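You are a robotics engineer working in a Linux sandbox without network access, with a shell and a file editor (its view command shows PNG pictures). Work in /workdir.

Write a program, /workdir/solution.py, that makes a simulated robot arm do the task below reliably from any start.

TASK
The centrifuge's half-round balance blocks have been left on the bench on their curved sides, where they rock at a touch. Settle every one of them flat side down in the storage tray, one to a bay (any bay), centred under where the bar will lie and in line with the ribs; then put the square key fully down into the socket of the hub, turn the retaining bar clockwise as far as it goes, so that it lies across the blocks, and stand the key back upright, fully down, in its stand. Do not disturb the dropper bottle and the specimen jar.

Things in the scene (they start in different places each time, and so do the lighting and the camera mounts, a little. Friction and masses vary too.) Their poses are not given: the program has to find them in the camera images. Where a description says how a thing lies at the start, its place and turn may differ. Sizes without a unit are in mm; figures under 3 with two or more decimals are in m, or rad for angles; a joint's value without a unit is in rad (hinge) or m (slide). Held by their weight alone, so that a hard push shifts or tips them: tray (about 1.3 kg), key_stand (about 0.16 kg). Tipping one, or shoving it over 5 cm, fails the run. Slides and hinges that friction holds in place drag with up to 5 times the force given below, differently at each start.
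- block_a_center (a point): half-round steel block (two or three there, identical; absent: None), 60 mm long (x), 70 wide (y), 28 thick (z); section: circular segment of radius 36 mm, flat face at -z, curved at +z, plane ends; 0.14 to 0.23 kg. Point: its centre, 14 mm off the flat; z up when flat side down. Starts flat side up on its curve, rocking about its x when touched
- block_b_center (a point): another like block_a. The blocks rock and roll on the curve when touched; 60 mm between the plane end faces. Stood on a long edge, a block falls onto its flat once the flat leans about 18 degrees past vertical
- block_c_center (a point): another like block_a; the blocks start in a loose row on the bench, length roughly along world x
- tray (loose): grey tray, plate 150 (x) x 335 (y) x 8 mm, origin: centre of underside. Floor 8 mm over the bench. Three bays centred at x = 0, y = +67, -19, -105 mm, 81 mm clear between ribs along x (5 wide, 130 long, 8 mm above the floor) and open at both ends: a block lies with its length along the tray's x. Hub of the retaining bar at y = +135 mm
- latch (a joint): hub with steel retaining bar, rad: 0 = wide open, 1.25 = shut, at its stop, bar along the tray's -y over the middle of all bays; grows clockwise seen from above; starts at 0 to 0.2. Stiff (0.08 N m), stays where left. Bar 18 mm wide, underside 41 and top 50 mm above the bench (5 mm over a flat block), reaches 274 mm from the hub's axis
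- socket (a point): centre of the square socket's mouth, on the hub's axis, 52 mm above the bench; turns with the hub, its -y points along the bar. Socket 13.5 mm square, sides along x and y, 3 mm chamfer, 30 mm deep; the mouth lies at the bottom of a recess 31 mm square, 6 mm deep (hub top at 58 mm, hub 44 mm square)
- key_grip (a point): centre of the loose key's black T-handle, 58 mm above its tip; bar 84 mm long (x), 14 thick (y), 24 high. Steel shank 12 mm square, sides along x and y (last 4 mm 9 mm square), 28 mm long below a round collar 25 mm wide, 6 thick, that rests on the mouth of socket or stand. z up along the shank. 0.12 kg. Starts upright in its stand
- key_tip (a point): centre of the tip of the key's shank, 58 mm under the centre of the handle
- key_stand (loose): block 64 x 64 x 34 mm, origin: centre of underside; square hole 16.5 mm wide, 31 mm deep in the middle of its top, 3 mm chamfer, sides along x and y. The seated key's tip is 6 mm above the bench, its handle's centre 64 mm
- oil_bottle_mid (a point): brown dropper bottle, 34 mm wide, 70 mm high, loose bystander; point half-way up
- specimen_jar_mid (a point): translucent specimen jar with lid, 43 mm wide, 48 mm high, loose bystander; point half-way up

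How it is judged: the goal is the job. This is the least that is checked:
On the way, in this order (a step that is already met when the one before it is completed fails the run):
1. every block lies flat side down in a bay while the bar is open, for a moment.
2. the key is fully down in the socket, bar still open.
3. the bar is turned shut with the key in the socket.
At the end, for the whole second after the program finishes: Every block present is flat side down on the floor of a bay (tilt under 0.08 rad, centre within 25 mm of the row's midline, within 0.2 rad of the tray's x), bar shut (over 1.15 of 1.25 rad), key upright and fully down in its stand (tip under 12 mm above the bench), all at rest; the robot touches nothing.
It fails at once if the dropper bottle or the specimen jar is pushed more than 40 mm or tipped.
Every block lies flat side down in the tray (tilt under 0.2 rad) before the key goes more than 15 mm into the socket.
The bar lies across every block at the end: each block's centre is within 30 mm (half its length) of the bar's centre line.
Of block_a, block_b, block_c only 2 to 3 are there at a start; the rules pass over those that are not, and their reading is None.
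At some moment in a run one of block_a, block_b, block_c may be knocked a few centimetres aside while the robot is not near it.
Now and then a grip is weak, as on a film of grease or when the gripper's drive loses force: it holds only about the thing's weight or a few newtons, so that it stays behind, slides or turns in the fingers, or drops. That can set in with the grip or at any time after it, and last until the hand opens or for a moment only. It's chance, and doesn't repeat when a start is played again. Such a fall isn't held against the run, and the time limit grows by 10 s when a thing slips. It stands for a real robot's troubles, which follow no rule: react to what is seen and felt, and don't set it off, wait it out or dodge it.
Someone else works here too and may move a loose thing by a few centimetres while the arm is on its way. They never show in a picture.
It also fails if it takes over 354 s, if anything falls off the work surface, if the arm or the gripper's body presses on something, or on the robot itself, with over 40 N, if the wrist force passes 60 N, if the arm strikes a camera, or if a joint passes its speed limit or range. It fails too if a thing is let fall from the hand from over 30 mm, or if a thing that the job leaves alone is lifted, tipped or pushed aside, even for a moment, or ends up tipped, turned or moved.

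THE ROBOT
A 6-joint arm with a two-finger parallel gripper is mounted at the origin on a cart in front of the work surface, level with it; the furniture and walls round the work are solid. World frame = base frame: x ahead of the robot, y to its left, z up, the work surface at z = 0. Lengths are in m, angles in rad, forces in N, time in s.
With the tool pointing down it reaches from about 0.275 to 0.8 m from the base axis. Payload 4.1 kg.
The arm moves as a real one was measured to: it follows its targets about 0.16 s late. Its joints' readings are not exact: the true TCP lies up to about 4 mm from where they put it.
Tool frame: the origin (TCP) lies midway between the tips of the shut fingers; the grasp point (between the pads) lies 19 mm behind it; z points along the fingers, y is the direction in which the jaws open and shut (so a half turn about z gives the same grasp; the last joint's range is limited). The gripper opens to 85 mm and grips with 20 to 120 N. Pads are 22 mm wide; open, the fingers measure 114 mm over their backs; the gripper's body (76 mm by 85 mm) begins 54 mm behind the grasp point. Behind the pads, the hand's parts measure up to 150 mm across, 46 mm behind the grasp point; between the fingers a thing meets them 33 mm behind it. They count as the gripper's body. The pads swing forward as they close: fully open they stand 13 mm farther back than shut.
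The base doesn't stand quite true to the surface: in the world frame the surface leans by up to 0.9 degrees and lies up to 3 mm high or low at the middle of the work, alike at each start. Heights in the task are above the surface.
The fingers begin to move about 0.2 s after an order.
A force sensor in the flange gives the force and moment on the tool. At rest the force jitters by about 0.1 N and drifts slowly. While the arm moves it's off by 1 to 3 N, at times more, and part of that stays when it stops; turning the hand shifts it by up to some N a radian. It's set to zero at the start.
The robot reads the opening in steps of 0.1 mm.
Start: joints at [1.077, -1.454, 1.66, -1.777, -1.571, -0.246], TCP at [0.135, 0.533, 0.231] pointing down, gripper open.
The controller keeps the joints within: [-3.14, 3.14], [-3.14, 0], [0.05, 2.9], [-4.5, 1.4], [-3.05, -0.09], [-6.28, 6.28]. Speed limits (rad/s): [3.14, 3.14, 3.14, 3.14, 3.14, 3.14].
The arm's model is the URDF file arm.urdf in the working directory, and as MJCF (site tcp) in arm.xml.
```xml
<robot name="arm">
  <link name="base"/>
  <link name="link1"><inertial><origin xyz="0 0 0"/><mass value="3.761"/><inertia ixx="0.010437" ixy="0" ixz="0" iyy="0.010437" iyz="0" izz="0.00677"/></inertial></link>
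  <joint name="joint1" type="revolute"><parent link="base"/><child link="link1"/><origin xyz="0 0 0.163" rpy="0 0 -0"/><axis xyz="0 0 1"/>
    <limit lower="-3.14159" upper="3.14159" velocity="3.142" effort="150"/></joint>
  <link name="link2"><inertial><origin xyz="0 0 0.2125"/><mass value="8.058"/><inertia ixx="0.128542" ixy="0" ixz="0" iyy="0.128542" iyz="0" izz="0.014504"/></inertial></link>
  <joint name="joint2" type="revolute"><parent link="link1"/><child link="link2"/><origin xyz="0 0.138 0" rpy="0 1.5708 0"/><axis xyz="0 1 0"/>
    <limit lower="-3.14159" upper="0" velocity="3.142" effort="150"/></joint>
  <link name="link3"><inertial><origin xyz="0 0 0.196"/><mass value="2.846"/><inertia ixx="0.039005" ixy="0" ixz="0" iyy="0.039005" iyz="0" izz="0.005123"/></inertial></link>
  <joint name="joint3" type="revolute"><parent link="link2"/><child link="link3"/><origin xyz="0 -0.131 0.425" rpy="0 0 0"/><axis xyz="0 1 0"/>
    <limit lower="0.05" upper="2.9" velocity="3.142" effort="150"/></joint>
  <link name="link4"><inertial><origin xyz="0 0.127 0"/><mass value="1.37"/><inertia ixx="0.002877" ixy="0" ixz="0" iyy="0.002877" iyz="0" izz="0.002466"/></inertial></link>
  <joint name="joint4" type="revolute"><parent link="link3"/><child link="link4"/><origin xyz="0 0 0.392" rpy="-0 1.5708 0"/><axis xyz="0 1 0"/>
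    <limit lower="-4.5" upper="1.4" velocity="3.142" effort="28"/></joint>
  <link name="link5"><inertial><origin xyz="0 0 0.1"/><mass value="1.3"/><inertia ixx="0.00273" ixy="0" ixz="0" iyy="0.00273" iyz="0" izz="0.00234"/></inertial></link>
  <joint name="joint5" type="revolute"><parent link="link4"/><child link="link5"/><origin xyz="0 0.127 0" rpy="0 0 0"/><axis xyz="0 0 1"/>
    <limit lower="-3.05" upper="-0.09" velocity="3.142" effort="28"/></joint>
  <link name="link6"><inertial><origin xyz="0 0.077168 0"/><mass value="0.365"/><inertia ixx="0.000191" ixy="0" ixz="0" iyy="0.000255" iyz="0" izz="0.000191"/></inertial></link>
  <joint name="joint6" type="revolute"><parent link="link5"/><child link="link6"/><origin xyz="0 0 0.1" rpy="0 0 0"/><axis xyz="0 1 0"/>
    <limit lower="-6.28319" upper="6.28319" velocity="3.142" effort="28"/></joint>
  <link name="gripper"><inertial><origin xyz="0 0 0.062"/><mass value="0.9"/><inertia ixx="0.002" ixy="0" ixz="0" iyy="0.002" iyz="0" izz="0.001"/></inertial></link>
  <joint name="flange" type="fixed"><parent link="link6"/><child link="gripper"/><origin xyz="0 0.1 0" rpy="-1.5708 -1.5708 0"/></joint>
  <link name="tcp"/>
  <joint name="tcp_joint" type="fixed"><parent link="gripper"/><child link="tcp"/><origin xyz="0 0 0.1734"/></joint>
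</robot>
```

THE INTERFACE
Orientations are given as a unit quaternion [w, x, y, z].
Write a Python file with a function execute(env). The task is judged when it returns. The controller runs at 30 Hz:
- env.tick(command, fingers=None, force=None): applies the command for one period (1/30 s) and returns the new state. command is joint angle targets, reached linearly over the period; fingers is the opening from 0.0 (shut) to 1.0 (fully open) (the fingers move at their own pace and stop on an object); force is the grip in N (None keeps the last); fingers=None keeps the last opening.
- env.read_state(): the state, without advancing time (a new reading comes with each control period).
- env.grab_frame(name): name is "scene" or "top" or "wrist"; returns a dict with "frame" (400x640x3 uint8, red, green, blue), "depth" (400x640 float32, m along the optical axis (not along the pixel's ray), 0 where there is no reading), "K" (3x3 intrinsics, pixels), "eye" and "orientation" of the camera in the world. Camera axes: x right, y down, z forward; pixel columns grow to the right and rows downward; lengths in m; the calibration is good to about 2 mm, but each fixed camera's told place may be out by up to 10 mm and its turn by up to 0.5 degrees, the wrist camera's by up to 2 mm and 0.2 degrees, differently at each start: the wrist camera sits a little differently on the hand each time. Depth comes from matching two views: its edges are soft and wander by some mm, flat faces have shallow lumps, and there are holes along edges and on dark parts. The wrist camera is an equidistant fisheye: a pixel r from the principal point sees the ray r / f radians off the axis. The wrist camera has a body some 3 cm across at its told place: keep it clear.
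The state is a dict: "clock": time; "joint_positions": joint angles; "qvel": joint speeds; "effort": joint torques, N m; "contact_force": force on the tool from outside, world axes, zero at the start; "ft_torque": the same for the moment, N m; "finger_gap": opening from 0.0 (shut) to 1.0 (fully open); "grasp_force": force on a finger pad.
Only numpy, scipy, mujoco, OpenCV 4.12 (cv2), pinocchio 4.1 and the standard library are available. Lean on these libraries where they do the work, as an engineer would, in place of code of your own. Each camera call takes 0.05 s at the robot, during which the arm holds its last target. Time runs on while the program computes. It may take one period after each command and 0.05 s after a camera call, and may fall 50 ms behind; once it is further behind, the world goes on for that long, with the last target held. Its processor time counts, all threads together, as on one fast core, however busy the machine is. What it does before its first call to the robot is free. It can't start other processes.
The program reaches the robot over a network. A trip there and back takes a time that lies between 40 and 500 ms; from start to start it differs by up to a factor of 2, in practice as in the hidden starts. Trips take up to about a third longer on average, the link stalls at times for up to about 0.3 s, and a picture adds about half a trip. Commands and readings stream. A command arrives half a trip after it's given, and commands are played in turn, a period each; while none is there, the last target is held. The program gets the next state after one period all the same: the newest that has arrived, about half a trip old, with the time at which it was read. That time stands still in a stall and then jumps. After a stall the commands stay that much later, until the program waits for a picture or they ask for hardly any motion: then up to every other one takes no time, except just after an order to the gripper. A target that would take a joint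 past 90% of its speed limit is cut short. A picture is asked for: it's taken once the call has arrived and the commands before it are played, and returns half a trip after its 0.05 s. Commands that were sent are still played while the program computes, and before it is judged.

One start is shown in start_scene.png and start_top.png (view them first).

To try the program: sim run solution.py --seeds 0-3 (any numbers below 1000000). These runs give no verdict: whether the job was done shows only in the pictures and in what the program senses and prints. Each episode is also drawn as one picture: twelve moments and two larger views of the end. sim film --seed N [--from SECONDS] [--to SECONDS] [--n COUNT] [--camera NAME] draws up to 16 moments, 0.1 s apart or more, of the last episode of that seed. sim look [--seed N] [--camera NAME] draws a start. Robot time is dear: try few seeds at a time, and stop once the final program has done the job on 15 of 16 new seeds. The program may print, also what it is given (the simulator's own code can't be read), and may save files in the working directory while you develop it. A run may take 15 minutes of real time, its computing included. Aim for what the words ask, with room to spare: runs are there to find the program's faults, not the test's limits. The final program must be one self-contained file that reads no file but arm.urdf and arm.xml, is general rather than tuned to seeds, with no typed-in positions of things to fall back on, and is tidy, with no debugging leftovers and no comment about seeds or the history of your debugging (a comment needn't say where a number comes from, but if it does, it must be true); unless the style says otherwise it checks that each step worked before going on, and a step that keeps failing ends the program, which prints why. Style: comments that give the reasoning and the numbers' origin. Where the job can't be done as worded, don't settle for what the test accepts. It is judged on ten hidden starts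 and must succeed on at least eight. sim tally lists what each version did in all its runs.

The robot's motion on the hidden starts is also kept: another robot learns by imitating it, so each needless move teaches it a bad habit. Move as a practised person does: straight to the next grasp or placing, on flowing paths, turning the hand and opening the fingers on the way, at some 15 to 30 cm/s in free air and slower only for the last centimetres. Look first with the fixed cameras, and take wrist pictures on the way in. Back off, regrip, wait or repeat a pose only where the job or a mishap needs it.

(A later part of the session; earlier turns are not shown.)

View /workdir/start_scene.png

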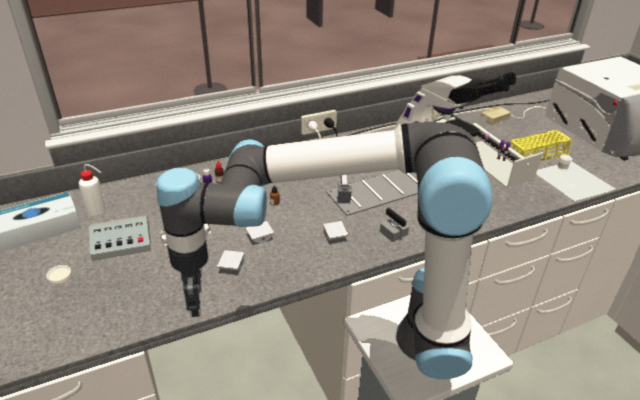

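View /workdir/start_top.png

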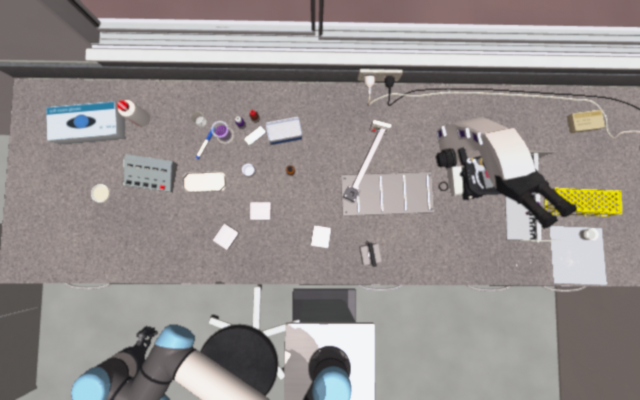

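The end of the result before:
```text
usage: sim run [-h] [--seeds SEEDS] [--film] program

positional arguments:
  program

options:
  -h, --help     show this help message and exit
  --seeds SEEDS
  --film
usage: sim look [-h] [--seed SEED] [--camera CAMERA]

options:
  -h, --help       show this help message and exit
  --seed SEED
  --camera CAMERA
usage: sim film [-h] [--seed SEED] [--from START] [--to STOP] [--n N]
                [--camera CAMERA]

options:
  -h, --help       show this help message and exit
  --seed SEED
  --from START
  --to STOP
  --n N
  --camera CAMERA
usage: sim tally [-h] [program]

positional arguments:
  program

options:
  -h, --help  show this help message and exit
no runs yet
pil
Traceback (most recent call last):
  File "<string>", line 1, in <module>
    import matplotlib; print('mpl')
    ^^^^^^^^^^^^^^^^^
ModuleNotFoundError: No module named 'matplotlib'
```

```bash
mkdir -p /workdir/dev/data; cd /workdir; cat > dev/probe1.py <<'E'
import numpy as np, pinocchio as pin, pickle, time, os
from scipy.spatial.transform import Rotation as Rot
M=pin.buildModelFromUrdf('arm.urdf'); D=M.createData(); F=M.getFrameId('tcp')
def fk(q):
    pin.framesForwardKinematics(M,D,np.array(q)); return D.oMf[F].translation.copy(),D.oMf[F].rotation.copy()
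def ik(p,R,q):
    q=np.array(q,float)
    for i in range(50):
        p0,R0=fk(q); e=np.r_[p-p0,pin.log3(R@R0.T)]
        if np.linalg.norm(e)<1e-6:break
        J=pin.computeFrameJacobian(M,D,q,F,pin.LOCAL_WORLD_ALIGNED)
        d=np.linalg.solve(J.T@J+1e-6*np.eye(6),J.T@e); q+=d*min(1,0.3/np.abs(d).max())
    return q
def execute(env):
    s=env.read_state(); print(s); q=np.array(s['joint_positions']); out=[]; log=[]
    def snap(n):
        t0=env.read_state()['clock']; f=env.grab_frame(n); s=env.read_state(); f['state']=s; f['name']=n; f['qc']=q.copy(); out.append(f); print(n,t0,s['clock'],list(f))
    for n in('top','scene','wrist','top'): snap(n)
    p,R=fk(q); print(p,R)
    f=out[2]; Rc=Rot.from_quat(np.roll(f['orientation'],-1)).as_matrix()
    print('cam in tool',R.T@(f['eye']-p),R.T@Rc,f['K'])
    for tgt in([.42,.25,.2],[.45,.05,.2],[.38,-.13,.2],[.55,-.15,.2]):
        q1=ik(np.array(tgt),R,q); q0=q.copy()
        for i in range(60):
            u=min(1,(i+1)/45); u=u*u*(3-2*u); q=q0+(q1-q0)*u; s=env.tick(q); log.append((q.copy(),s))
        snap('wrist')
    snap('top'); snap('scene')
    pickle.dump((out,log),open('dev/data/p1_%d.pkl'%len(os.listdir('dev/data')),'wb'))
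E
time sim run dev/probe1.py --seeds 0; ls dev/data pics
```

```text
seed 0: ran (11.45 s)
  peaks (forces smoothed over 0.04 s; joint_speed as a share of its limit): {'wrist_N': 1.07, 'joint_speed': 0.26}
  printed:
    {'clock': 0.0, 'joint_positions': array([ 1.076892, -1.4535  ,  1.66002 , -1.777296, -1.5708  , -0.24612 ]), 'qvel': array([ 4.84925044e-04, -3.37922793e-04, -1.99356224e-03,  1.09750368e-04,
           -1.56867930e-03, -8.97181081e-06]), 'effort': array([ 3.98364418e-01, -2.82918026e+01, -2.26196048e+01, -2.51275721e+00,
            7.20215852e-03,  5.87788488e-03]), 'contact_force': array([0., 0., 0.]), 'ft_torque': array([-8.10958058e-05, -1.14104390e-03,  6.90229319e-04]), 'grasp_force': 0.0, 'finger_gap': 1.0003278688524588}
    top 0.0 0.1583 ['frame', 'depth', 'K', 'eye', 'orientation', 'state', 'name', 'qc']
    scene 0.1583 0.375 ['frame', 'depth', 'K', 'eye', 'orientation', 'state', 'name', 'qc']
    wrist 0.375 0.575 ['frame', 'depth', 'K', 'eye', 'orientation', 'state', 'name', 'qc']
    top 0.575 0.825 ['frame', 'depth', 'K', 'eye', 'orientation', 'state', 'name', 'qc']
    [0.13488374 0.53317752 0.23129373] [[ 2.45252999e-01  9.69459110e-01 -6.32372149e-06]
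     [ 9.69459110e-01 -2.45252999e-01 -2.70081540e-05]
     [-2.77342126e-05  4.93241357e-07 -1.00000000e+00]]
    cam in tool [ 0.07761064 -0.00821899 -0.1437881 ] [[ 1.50811442e-04 -9.53284233e-01 -3.02074740e-01]
     [ 9.99999988e-01  1.55176539e-04  9.54760976e-06]
     [ 3.77733270e-05 -3.02074738e-01  9.53284245e-01]] [[309.70691629   0.         317.45370496]
     [  0.         309.70691629 199.32357556]
     [  0.           0.           1.        ]]
    wrist 2.825 3.025 ['frame', 'depth', 'K', 'eye', 'orientation', 'state', 'name', 'qc']
    wrist 5.025 5.2583 ['frame', 'depth', 'K', 'eye', 'orientation', 'state', 'name', 'qc']
    wrist 7.2583 7.475 ['frame', 'depth', 'K', 'eye', 'orientation', 'state', 'name', 'qc']
    wrist 9.45 9.7083 ['frame', 'depth', 'K', 'eye', 'orientation', 'state', 'name', 'qc']
    top 9.7083 9.9 ['frame', 'depth', 'K', 'eye', 'orientation', 'state', 'name', 'qc']
    scene 9.9 10.0917 ['frame', 'depth', 'K', 'eye', 'orientation', 'state', 'name', 'qc']
seed 0 drawn, picture: /workdir/pics/film_1_0.png
1 run
dev/data:
p1_0.pkl

pics:
film_1_0.png

real	0m15.321s
user	0m0.019s
sys	0m0.007s
```

```bash
cd /workdir; cat > dev/view1.py <<'E'
import pickle,numpy as np,cv2
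out,log=pickle.load(open('dev/data/p1_0.pkl','rb'))
for f in out[:3]: print(f['name'],f['eye'],f['orientation'],f['K'])
def dv(d):
    v=d[d>0]; lo,hi=np.percentile(v,[1,90]); im=cv2.applyColorMap((np.clip((d-lo)/(hi-lo),0,1)*255).astype('u1'),cv2.COLORMAP_TURBO); im[d==0]=0; return im
rows=[np.hstack([f['frame'][...,::-1],dv(f['depth'])]) for f in out[4:8]]
cv2.imwrite('dev/a.png',np.vstack(rows))
from scipy.spatial.transform import Rotation as Rot
f=out[0];K=f['K'];R=Rot.from_quat(np.roll(f['orientation'],-1)).as_matrix()
u,v=np.meshgrid(np.arange(640),np.arange(400));r=np.dstack([(u-K[0,2])/K[0,0],(v-K[1,2])/K[1,1],np.ones(u.shape)])
P=(r*f['depth'][...,None])@R.T+f['eye']; z=P[...,2]
im=cv2.applyColorMap((np.clip((z+.02)/.1,0,1)*255).astype('u1'),cv2.COLORMAP_TURBO); im[f['depth']==0]=0
c=lambda a:cv2.resize(a[100:290,180:520],None,fx=4,fy=4,interpolation=cv2.INTER_NEAREST)
cv2.imwrite('dev/b.png',np.vstack([c(f['frame'][...,::-1]),c(im)]))
for q,s in log[:62:3]: print(s['clock'],q[0],s['joint_positions'][0],s['contact_force'].round(2))
E
python3 dev/view1.py
```

View /workdir/dev/a.png

View /workdir/dev/b.png

View /workdir/pics/film_1_0.png

```text
top [0.43263199 0.05401298 1.38071578] [ 0.03515689 -0.70616772  0.70627449 -0.03560182] [[384.56423139   0.         321.76422442]
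 [  0.         384.56423139 204.81984994]
 [  0.           0.           1.        ]]
scene [-0.70658677  0.63472114  1.073501  ] [ 0.24497987 -0.45418448  0.76785671 -0.37960162] [[541.98663811   0.         322.02940234]
 [  0.         541.98663811 198.81315017]
 [  0.           0.           1.        ]]
wrist [0.14595091 0.61043748 0.37507967] [ 0.15167419  0.98068496 -0.12204487 -0.01889465] [[309.70691629   0.         317.45370496]
 [  0.         309.70691629 199.32357556]
 [  0.           0.           1.        ]]
0.8583 1.075698570041557 1.076904 [-0.02 -0.37  0.16]
0.95 1.0586585437928082 1.076892 [-0.03 -0.38  0.2 ]
1.05 1.0236901486946652 1.076016 [-0.69  0.06 -0.06]
1.1583 0.9737006878037867 1.065768 [-1.42  0.36 -0.09]
1.2583 0.9115974641768309 1.041816 [-1.56  0.62  0.28]
1.3667 0.8402877808704563 0.999984 [-1.87  2.7  -0.82]
1.4583 0.7626789409413216 0.9515520000000001 [-0.86  0.47 -0.9 ]
1.55 0.6816782474460854 0.89346 [-0.98  1.59 -0.25]
1.6667 0.6001930034414058 0.809256 [-0.44  1.01 -0.26]
1.7667 0.5211305119839419 0.731256 [-0.57  2.01 -1.19]
1.8583 0.447398076130352 0.657648 [ 0.46 -0.16 -0.44]
1.9583 0.3819029989372945 0.577788 [ 0.65 -0.11 -0.43]
2.0583 0.3275525834614281 0.501192 [-0.07  0.28 -0.36]
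2.1583 0.28725413275941125 0.43074 [-0.32  0.56 -0.77]
2.25 0.26391494988790243 0.37408800000000003 [0.01 0.02 0.46]
2.3583 0.259213015314788 0.320004 [-0.48  0.13 -1.09]
2.4583 0.259213015314788 0.28555200000000003 [ 0.2  -0.17 -0.61]
2.5667 0.259213015314788 0.26712 [ 0.3  -0.18  0.03]
2.6583 0.259213015314788 0.261804 [ 0.07  0.47 -0.16]
2.7583 0.259213015314788 0.25998 [-0.17  0.65 -0.64]
3.0667 0.25855769197104717 0.259224 [-0.28  0.48 -0.36]
```

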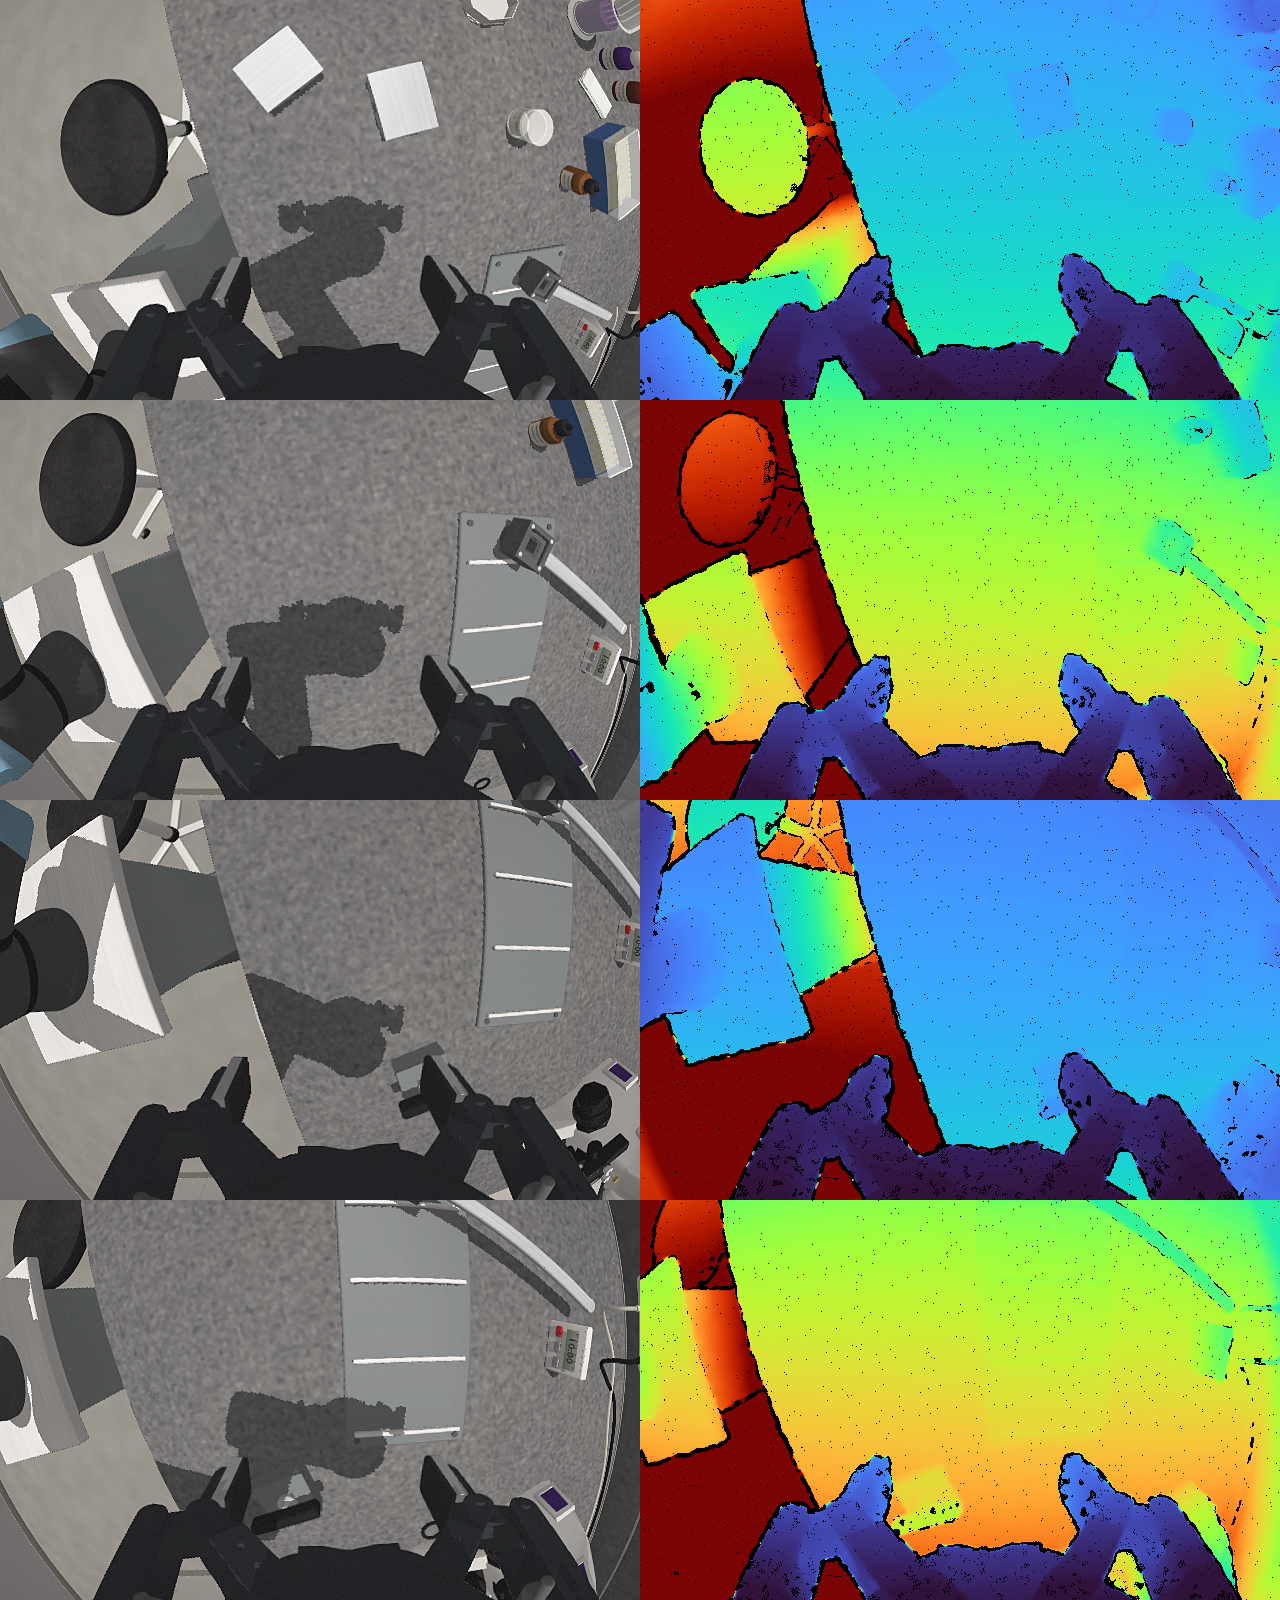

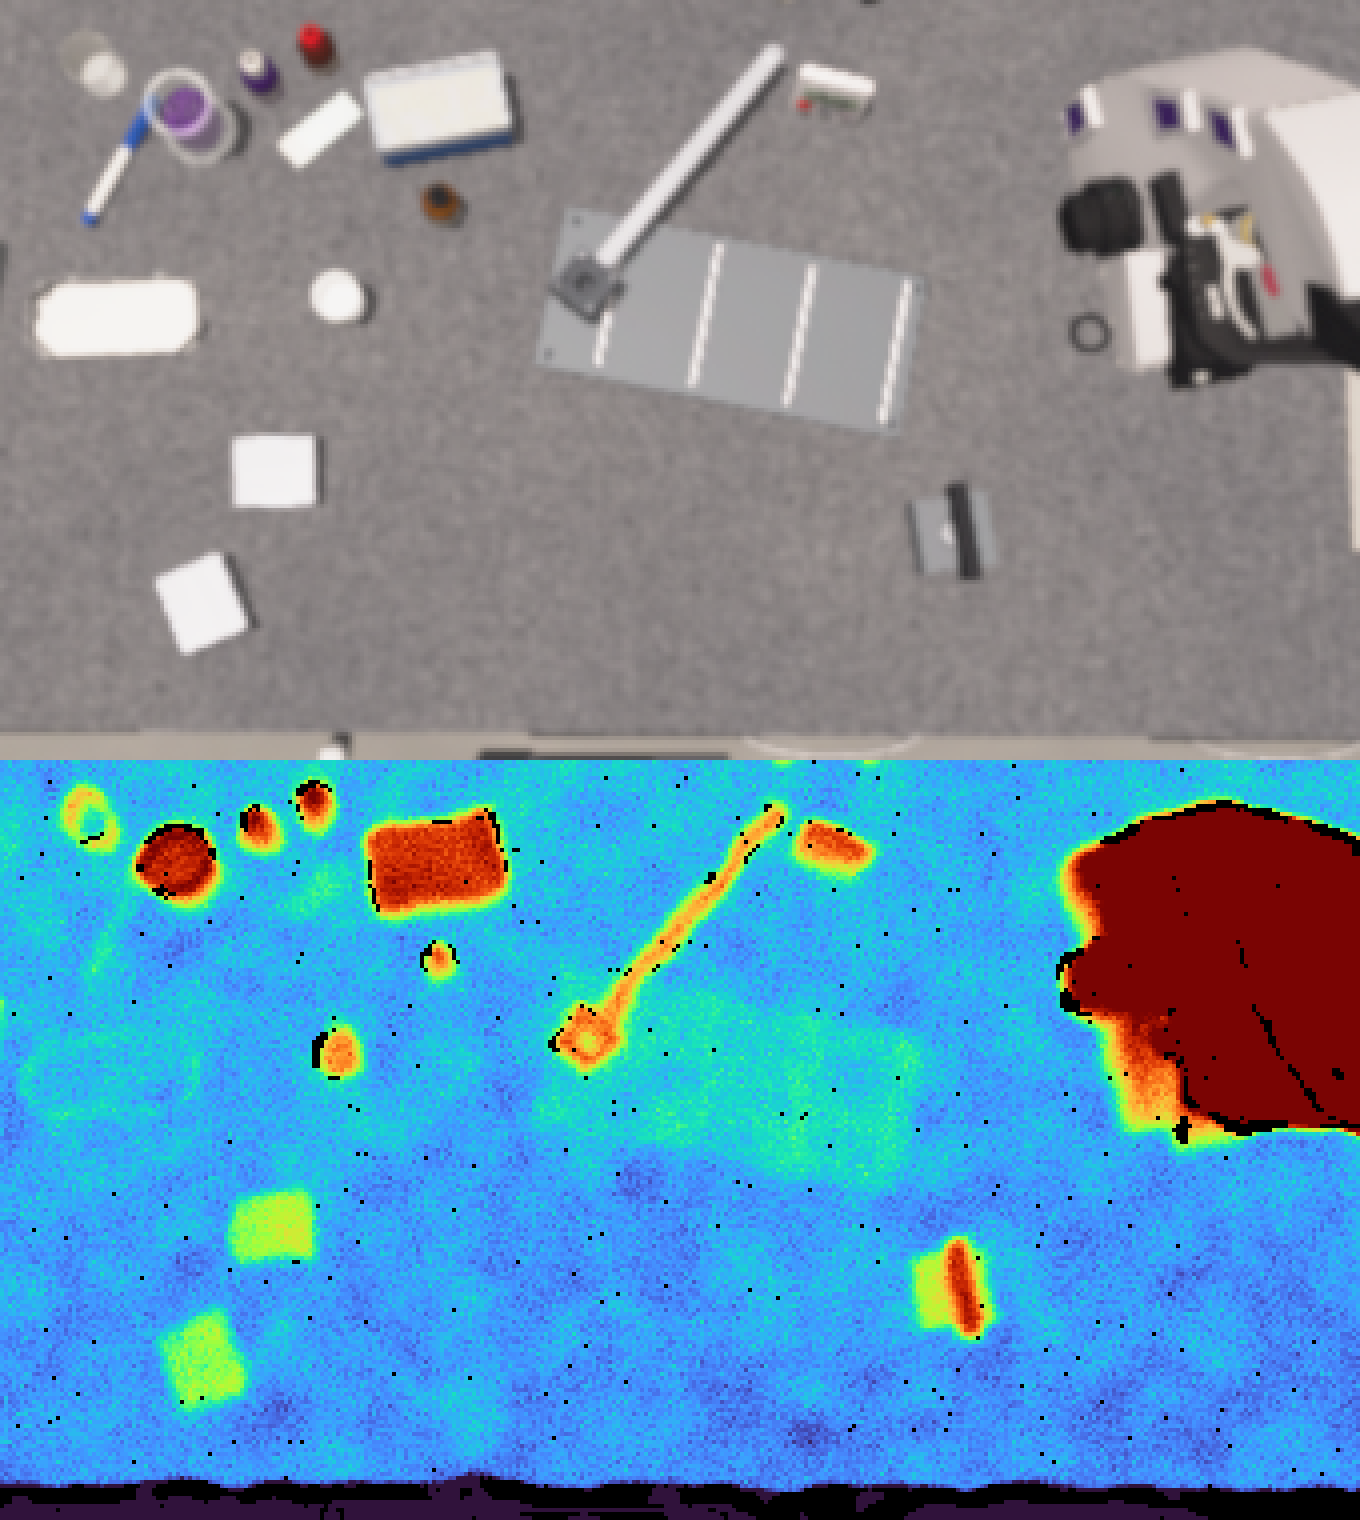

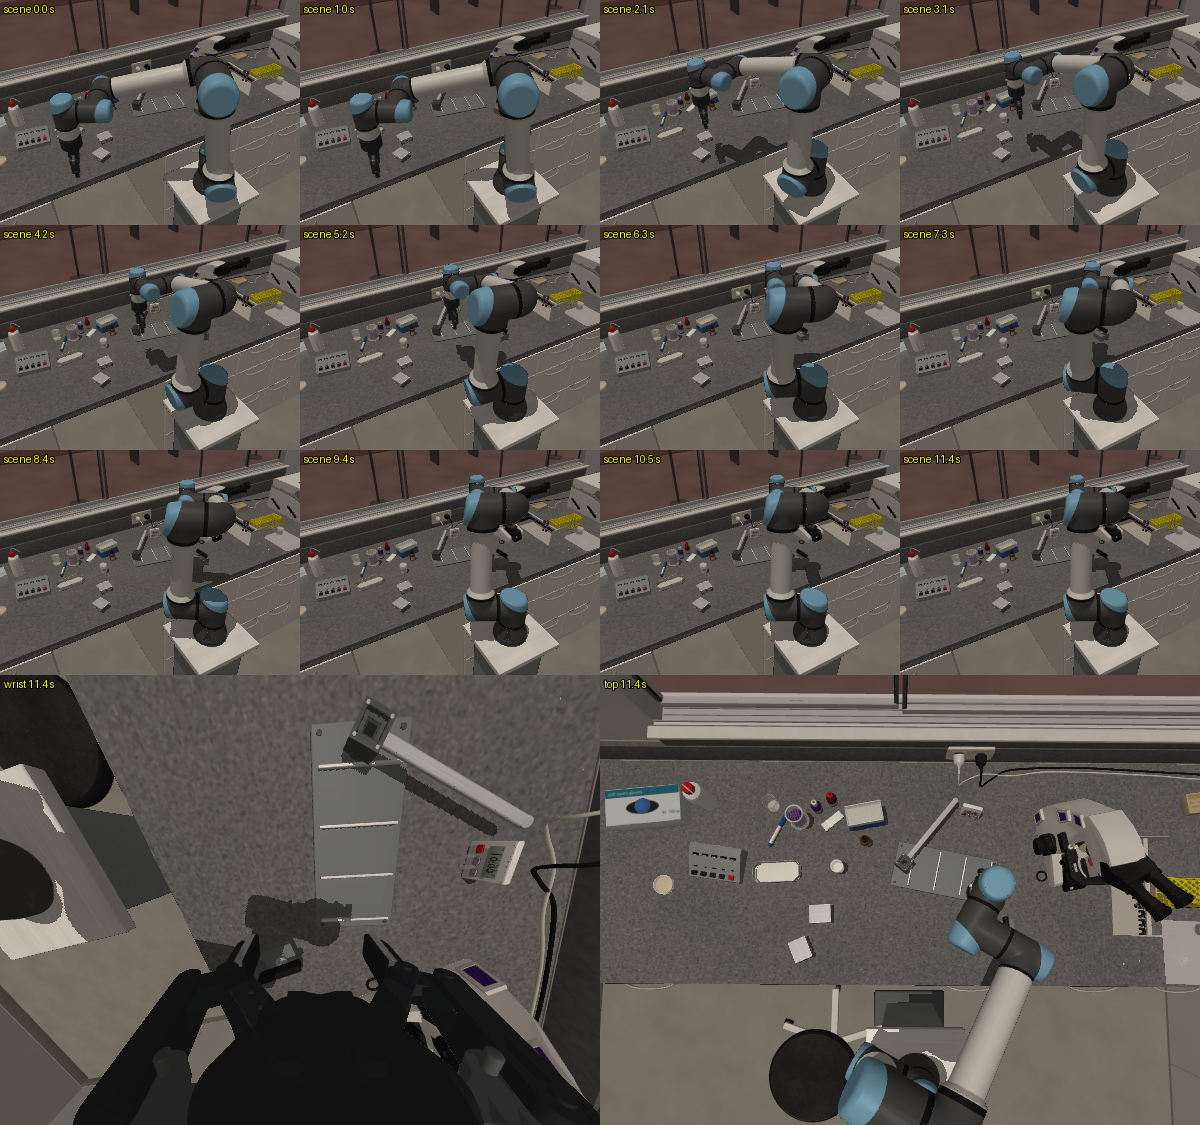

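```bash
cd /workdir; for s in 1 2 3 4 5 6 7 8 9 10 11 12; do sim look --seed $s --camera top; done; ls pics; python3 -c "
import cv2,glob
print([cv2.imread(f).shape for f in glob.glob('pics/look*')])"
```

```text
picture: /workdir/pics/look_1.png
picture: /workdir/pics/look_2.png
picture: /workdir/pics/look_3.png
picture: /workdir/pics/look_4.png
picture: /workdir/pics/look_5.png
picture: /workdir/pics/look_6.png
picture: /workdir/pics/look_7.png
picture: /workdir/pics/look_8.png
picture: /workdir/pics/look_9.png
picture: /workdir/pics/look_10.png
picture: /workdir/pics/look_11.png
picture: /workdir/pics/look_12.png
film_1_0.png
look_1.png
look_10.png
look_11.png
look_12.png
look_2.png
look_3.png
look_4.png
look_5.png
look_6.png
look_7.png
look_8.png
look_9.png
[(400, 640, 3), (400, 640, 3), (400, 640, 3), (400, 640, 3), (400, 640, 3), (400, 640, 3), (400, 640, 3), (400, 640, 3), (400, 640, 3), (400, 640, 3), (400, 640, 3), (400, 640, 3)]
```

```bash
cd /workdir; python3 -c "
import cv2,numpy as np
ims=[cv2.resize(cv2.imread(f'pics/look_{i}.png')[80:310,170:530],None,fx=1.5,fy=1.5) for i in range(1,13)]
cv2.imwrite('dev/a.png',np.vstack([np.hstack(ims[i:i+3]) for i in range(0,12,3)]))"
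```

View /workdir/dev/a.png

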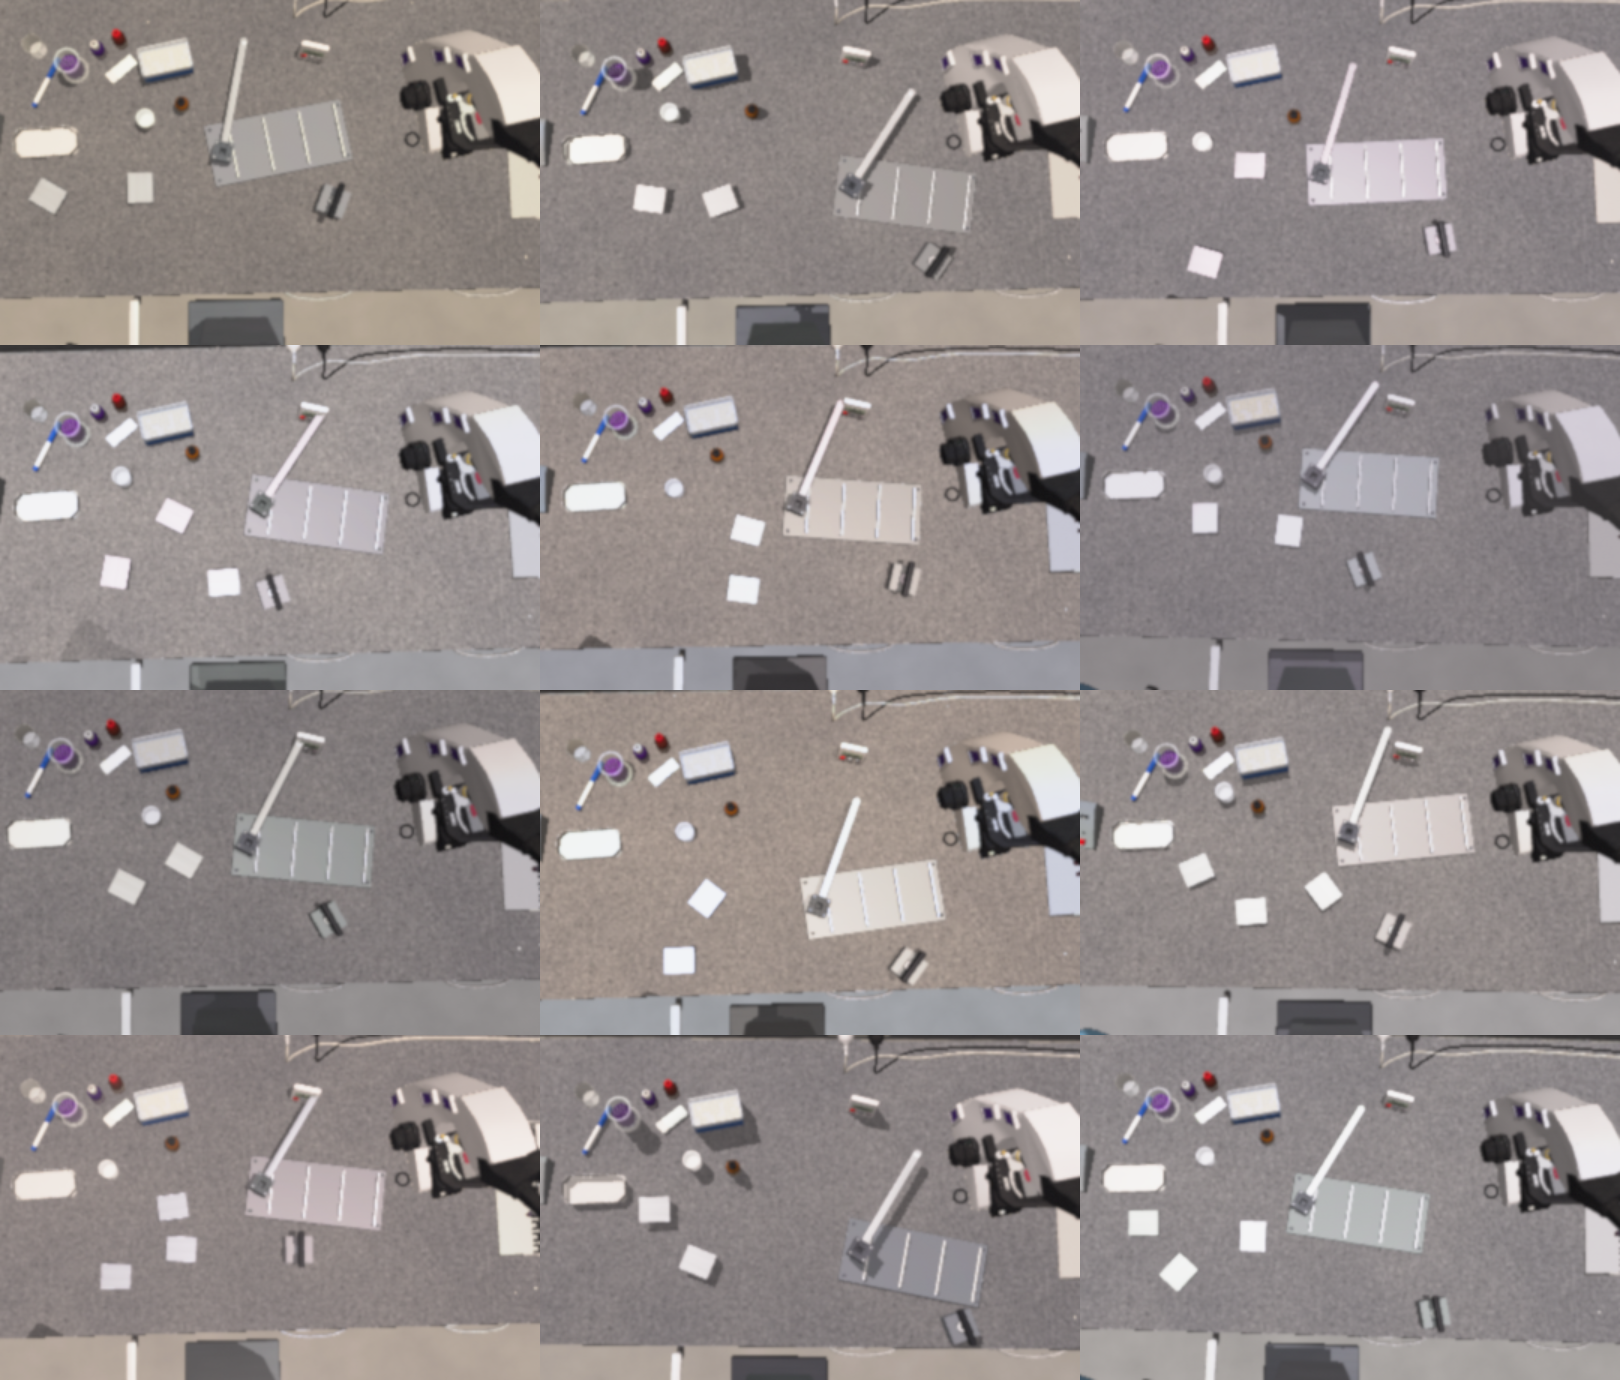

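```bash
cd /workdir; cat > dev/util.py <<'E'
import pickle,numpy as np,cv2
from scipy.spatial.transform import Rotation as Rot
def cloud(f):
    K=f['K'];R=Rot.from_quat(np.roll(f['orientation'],-1)).as_matrix()
    u,v=np.meshgrid(np.arange(640),np.arange(400));a=(u-K[0,2])/K[0,0];b=(v-K[1,2])/K[1,1]
    if f['name']=='wrist':
        r=np.hypot(a,b)+1e-9; k=np.tan(np.minimum(r,1.5))/r; a=a*k;b=b*k
    P=(np.dstack([a,b,np.ones(u.shape)])*f['depth'][...,None])@R.T+f['eye']; P[f['depth']==0]=np.nan
    return P
def cm(z,lo,hi):
    im=cv2.applyColorMap((np.clip((np.nan_to_num(z)-lo)/(hi-lo),0,1)*255).astype('u1'),cv2.COLORMAP_TURBO); im[np.isnan(z)]=0; return im
E
cat > dev/view2.py <<'E'
from util import *
out,log=pickle.load(open('dev/data/p1_0.pkl','rb'))
rows=[]
for i,(x0,y0) in((4,(220,0)),(5,(400,90)),(7,(220,180))):
    f=out[i];P=cloud(f);z=P[...,2]
    m=(abs(z)<.01);A=np.c_[P[m][:,:2],np.ones(m.sum())];c=np.linalg.lstsq(A,z[m],rcond=None)[0]
    for k in range(5):
        h=z-P[...,:2]@c[:2]-c[2];m=abs(h)<.003;A=np.c_[P[m][:,:2],np.ones(m.sum())];c=np.linalg.lstsq(A,z[m],rcond=None)[0]
    print(c,h[m].std())
    cr=lambda a:cv2.resize(a[y0:y0+160,x0:x0+240],None,fx=3,fy=3,interpolation=cv2.INTER_NEAREST)
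    rows.append(np.hstack([cr(f['frame'][...,::-1]),cr(cm(h,-.005,.04 if i==4 else .08))]))
cv2.imwrite('dev/a.png',np.vstack(rows))
P=cloud(out[0]);cv2.imwrite('dev/b.png',cv2.resize(cm(P[...,2],-.02,.4),None,fx=2,fy=2,interpolation=0))
np.set_printoptions(linewidth=250)
Q=P[np.isfinite(P[...,2])]
ys=np.arange(.9,-.9,-.05);print('    ',' '.join('%3d'%round(y*100) for y in ys))
for x in np.arange(1.0,.2,-.05):
    print('%.2f'%x,' '.join('%3d'%(100*max([-.09]+list(Q[(abs(Q[:,0]-x)<.025)&(abs(Q[:,1]-y)<.025),2]))) for y in ys))
E
PYTHONPATH=dev python3 dev/view2.py
```

View /workdir/dev/a.png

```text
Traceback (most recent call last):
  File "/workdir/dev/view2.py", line 1, in <module>
    from util import *
  File "/workdir/dev/util.py", line 1, in <module>
    import pickle,numpy as np,cv2
ModuleNotFoundError: No module named 'cv2'
```

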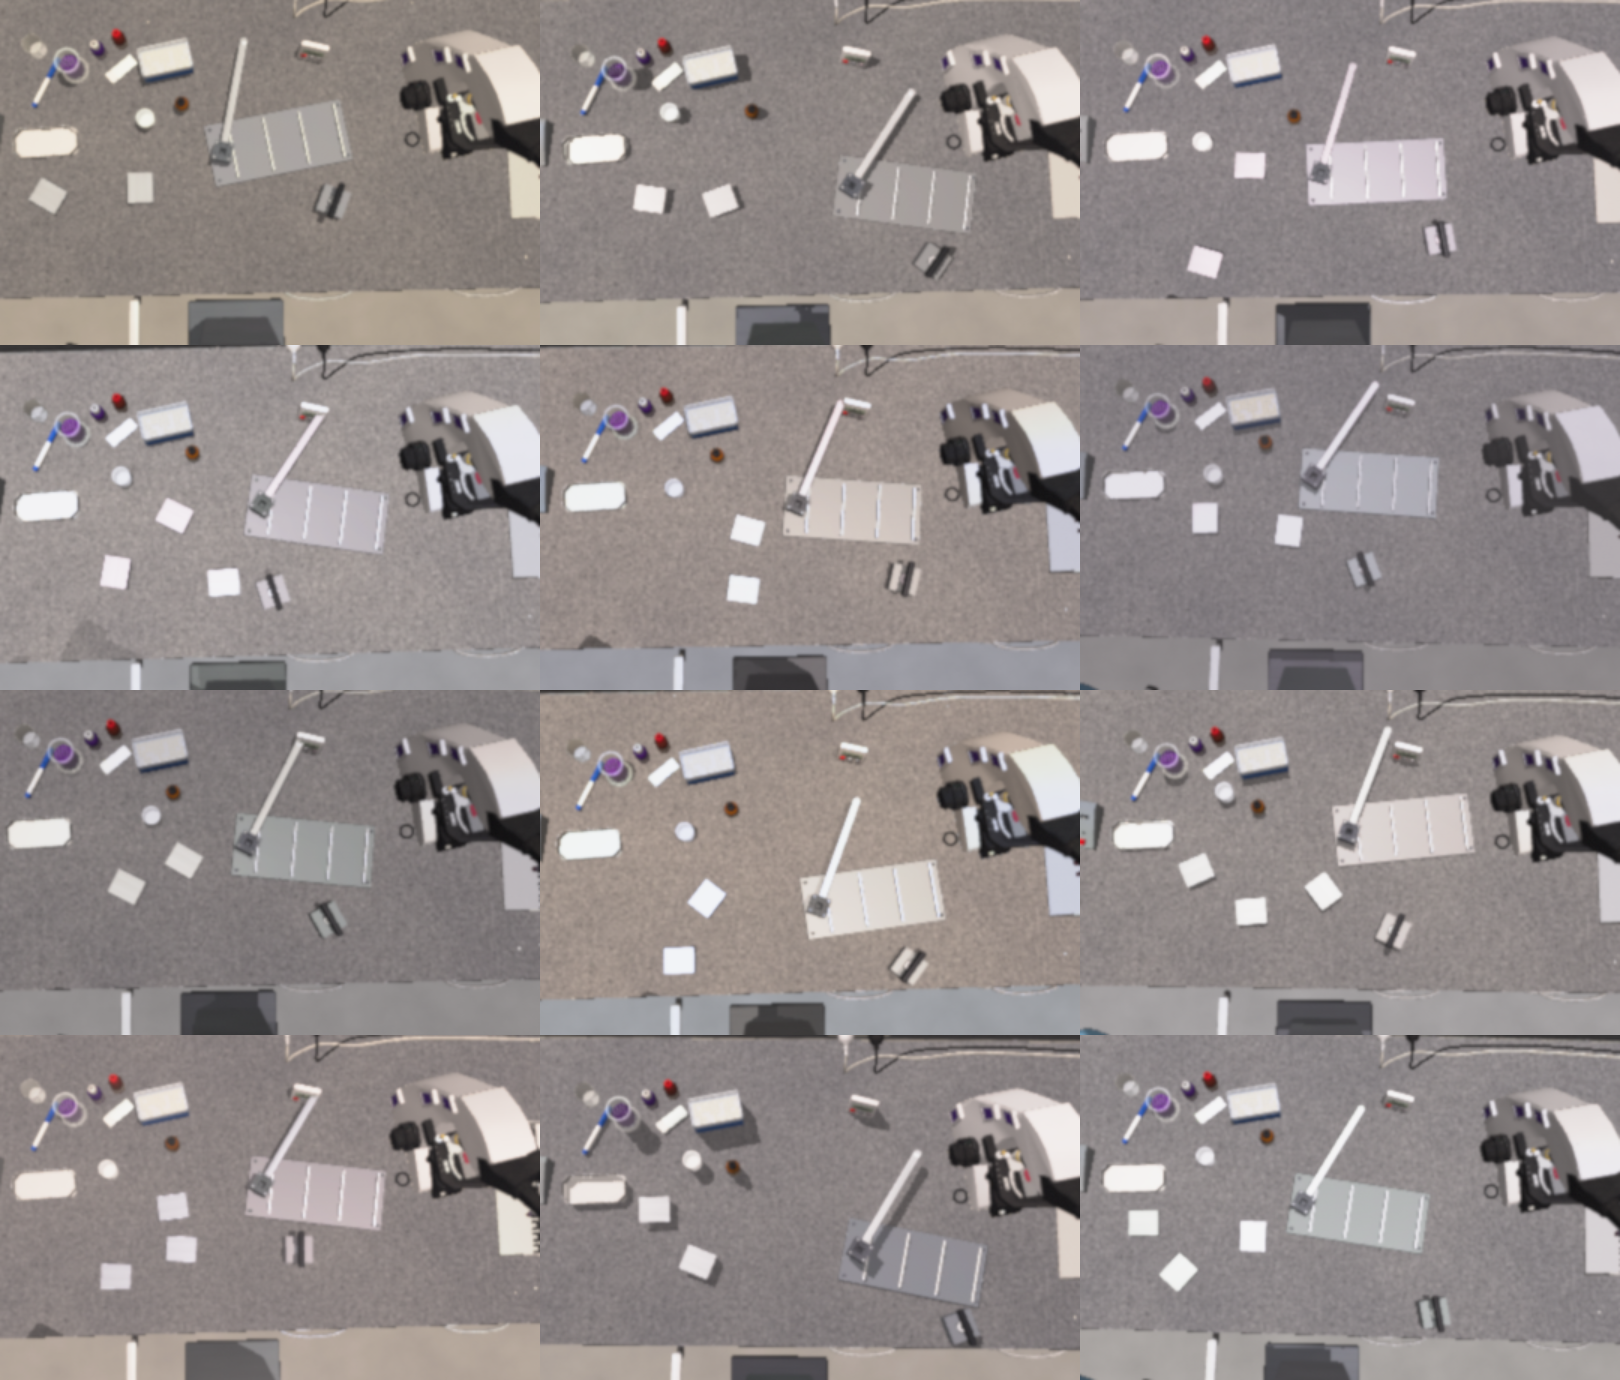

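```bash
cd /workdir; python3 dev/view2.py
```

View /workdir/dev/a.png

```text
[ 0.01289675  0.00615284 -0.00335499] 0.0008463568685082123
[ 0.01456301  0.00393584 -0.0031184 ] 0.0008422321859913424
[ 0.01554482  0.00199449 -0.00306307] 0.0008576926905490521
      90  85  80  75  70  65  60  55  50  45  40  35  30  25  20  15  10   5   0  -5 -10 -15 -20 -25 -30 -35 -40 -45 -50 -55 -60 -65 -70 -75 -80 -85
1.00   1   1   2   2   1   1   1   1   1   1   1   1   1   1   1   1  20   1   1   1  20  10  20  20  20  20  20  20  20  20  20  20  20  20  20  20
0.95   8   7   7   9  11   1   1   1   2   1   1   1   3   2   1   1   1   1   1   1   1   4   4   2   1   1   1   1   1   1   1   1   1   1   1   1
0.90   8   8   8  12  17  15   1   1   5   4   3   8   8   8   6   7   6   1   1   1   5   6   6   1   1   1   2   8  11   8   6   5   3   1   1   1
0.85   8   8   8   7  15   1   1   1   4   7   8   8   6   6   7   7   7   1   1   4   6   6   6   1   1   1  18  21  21  19  -9   4   5   1   1   0
0.80   7   7   8   7   1   1   1   1   1   1   8   7   1   3   8   7   6   1   3   5   5   1   1   1   1   1  22  28  30  27  -9  -9   3   4   3   2
0.75   1   1   1   6   7   6   6   6   2   1   1   1   1   1   4   6   1   3   5   5   1   1   1   1   1   1  16  33  34  33  -9  14  14  10   7   3
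0.70   1   1   1   5   6   7   6   6   1   1   1   1   1   6   0   1   1   6   6   1   1   1   1   2   1   1  16  35  35  35  30  19  15   2   4   1
0.65   1   2   2   4   5   5   5   4   1   1   1   1   1   5   1   1   1   6   3   2   1   2   1   2   1   0   0  35  35  36  35  -9  -9  -9   8   6
0.60   1   2   2   1   1   1   1   0   1   1   1   1   1   1   1   0   1   1   1   2   1   2   2   1   1   0   0  35  36  36  37  33  27  20  11  11
0.55   1   1   1   1   1   1   1   1   1   1   1   3   3   1   0   0   1   0   0   1   0   1   1   1   0   1   0   0  37  39  41  40  31  23  14  10
0.50   0   1   1   1   1   1   1   1   0   1   1   3   3   0   1   0   0   0   0   0   1   1   1   7   7   1   0   0   0  41  40  38  21  12   6   2
0.45   1   1   1   1   1   1   0   1   0   0   2   3   1   0   0   1   0   1   0   1   1   1   0   6   7   1   1   0   0   1   0   2  10   6   5   2
0.40   1   1   0   0   0   0   1   0   0   0   3   3   0   0   0   1   0   0   0   1   1   0   0   0   0   0   0   0   0   0   0   0   0   0   0   0
0.35   0   1   1   1   1   0   0   0   0   0   2   1   0   1   0   1   1   0   0   0   0   0   0   0   0   0   0   0   0   0   0   0   1   0   0   0
0.30   0   0   0   0   0   0   1   0   0   0   0   0   0   0   0   0   0   0   0   0   0   0   0   0   0   0   1   0   0   0   0   0   0   0   0   0
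0.25  -9  -9  -9  -9  -9  -9  -9  -9  -9  45  54  54  -9  -9  -9  -9  -9  -9  -9  -9  -9  -9  -9  -9  -9  -9  -9  -9  -9  -9  -9  -9  -9  -9  -9  -9
```

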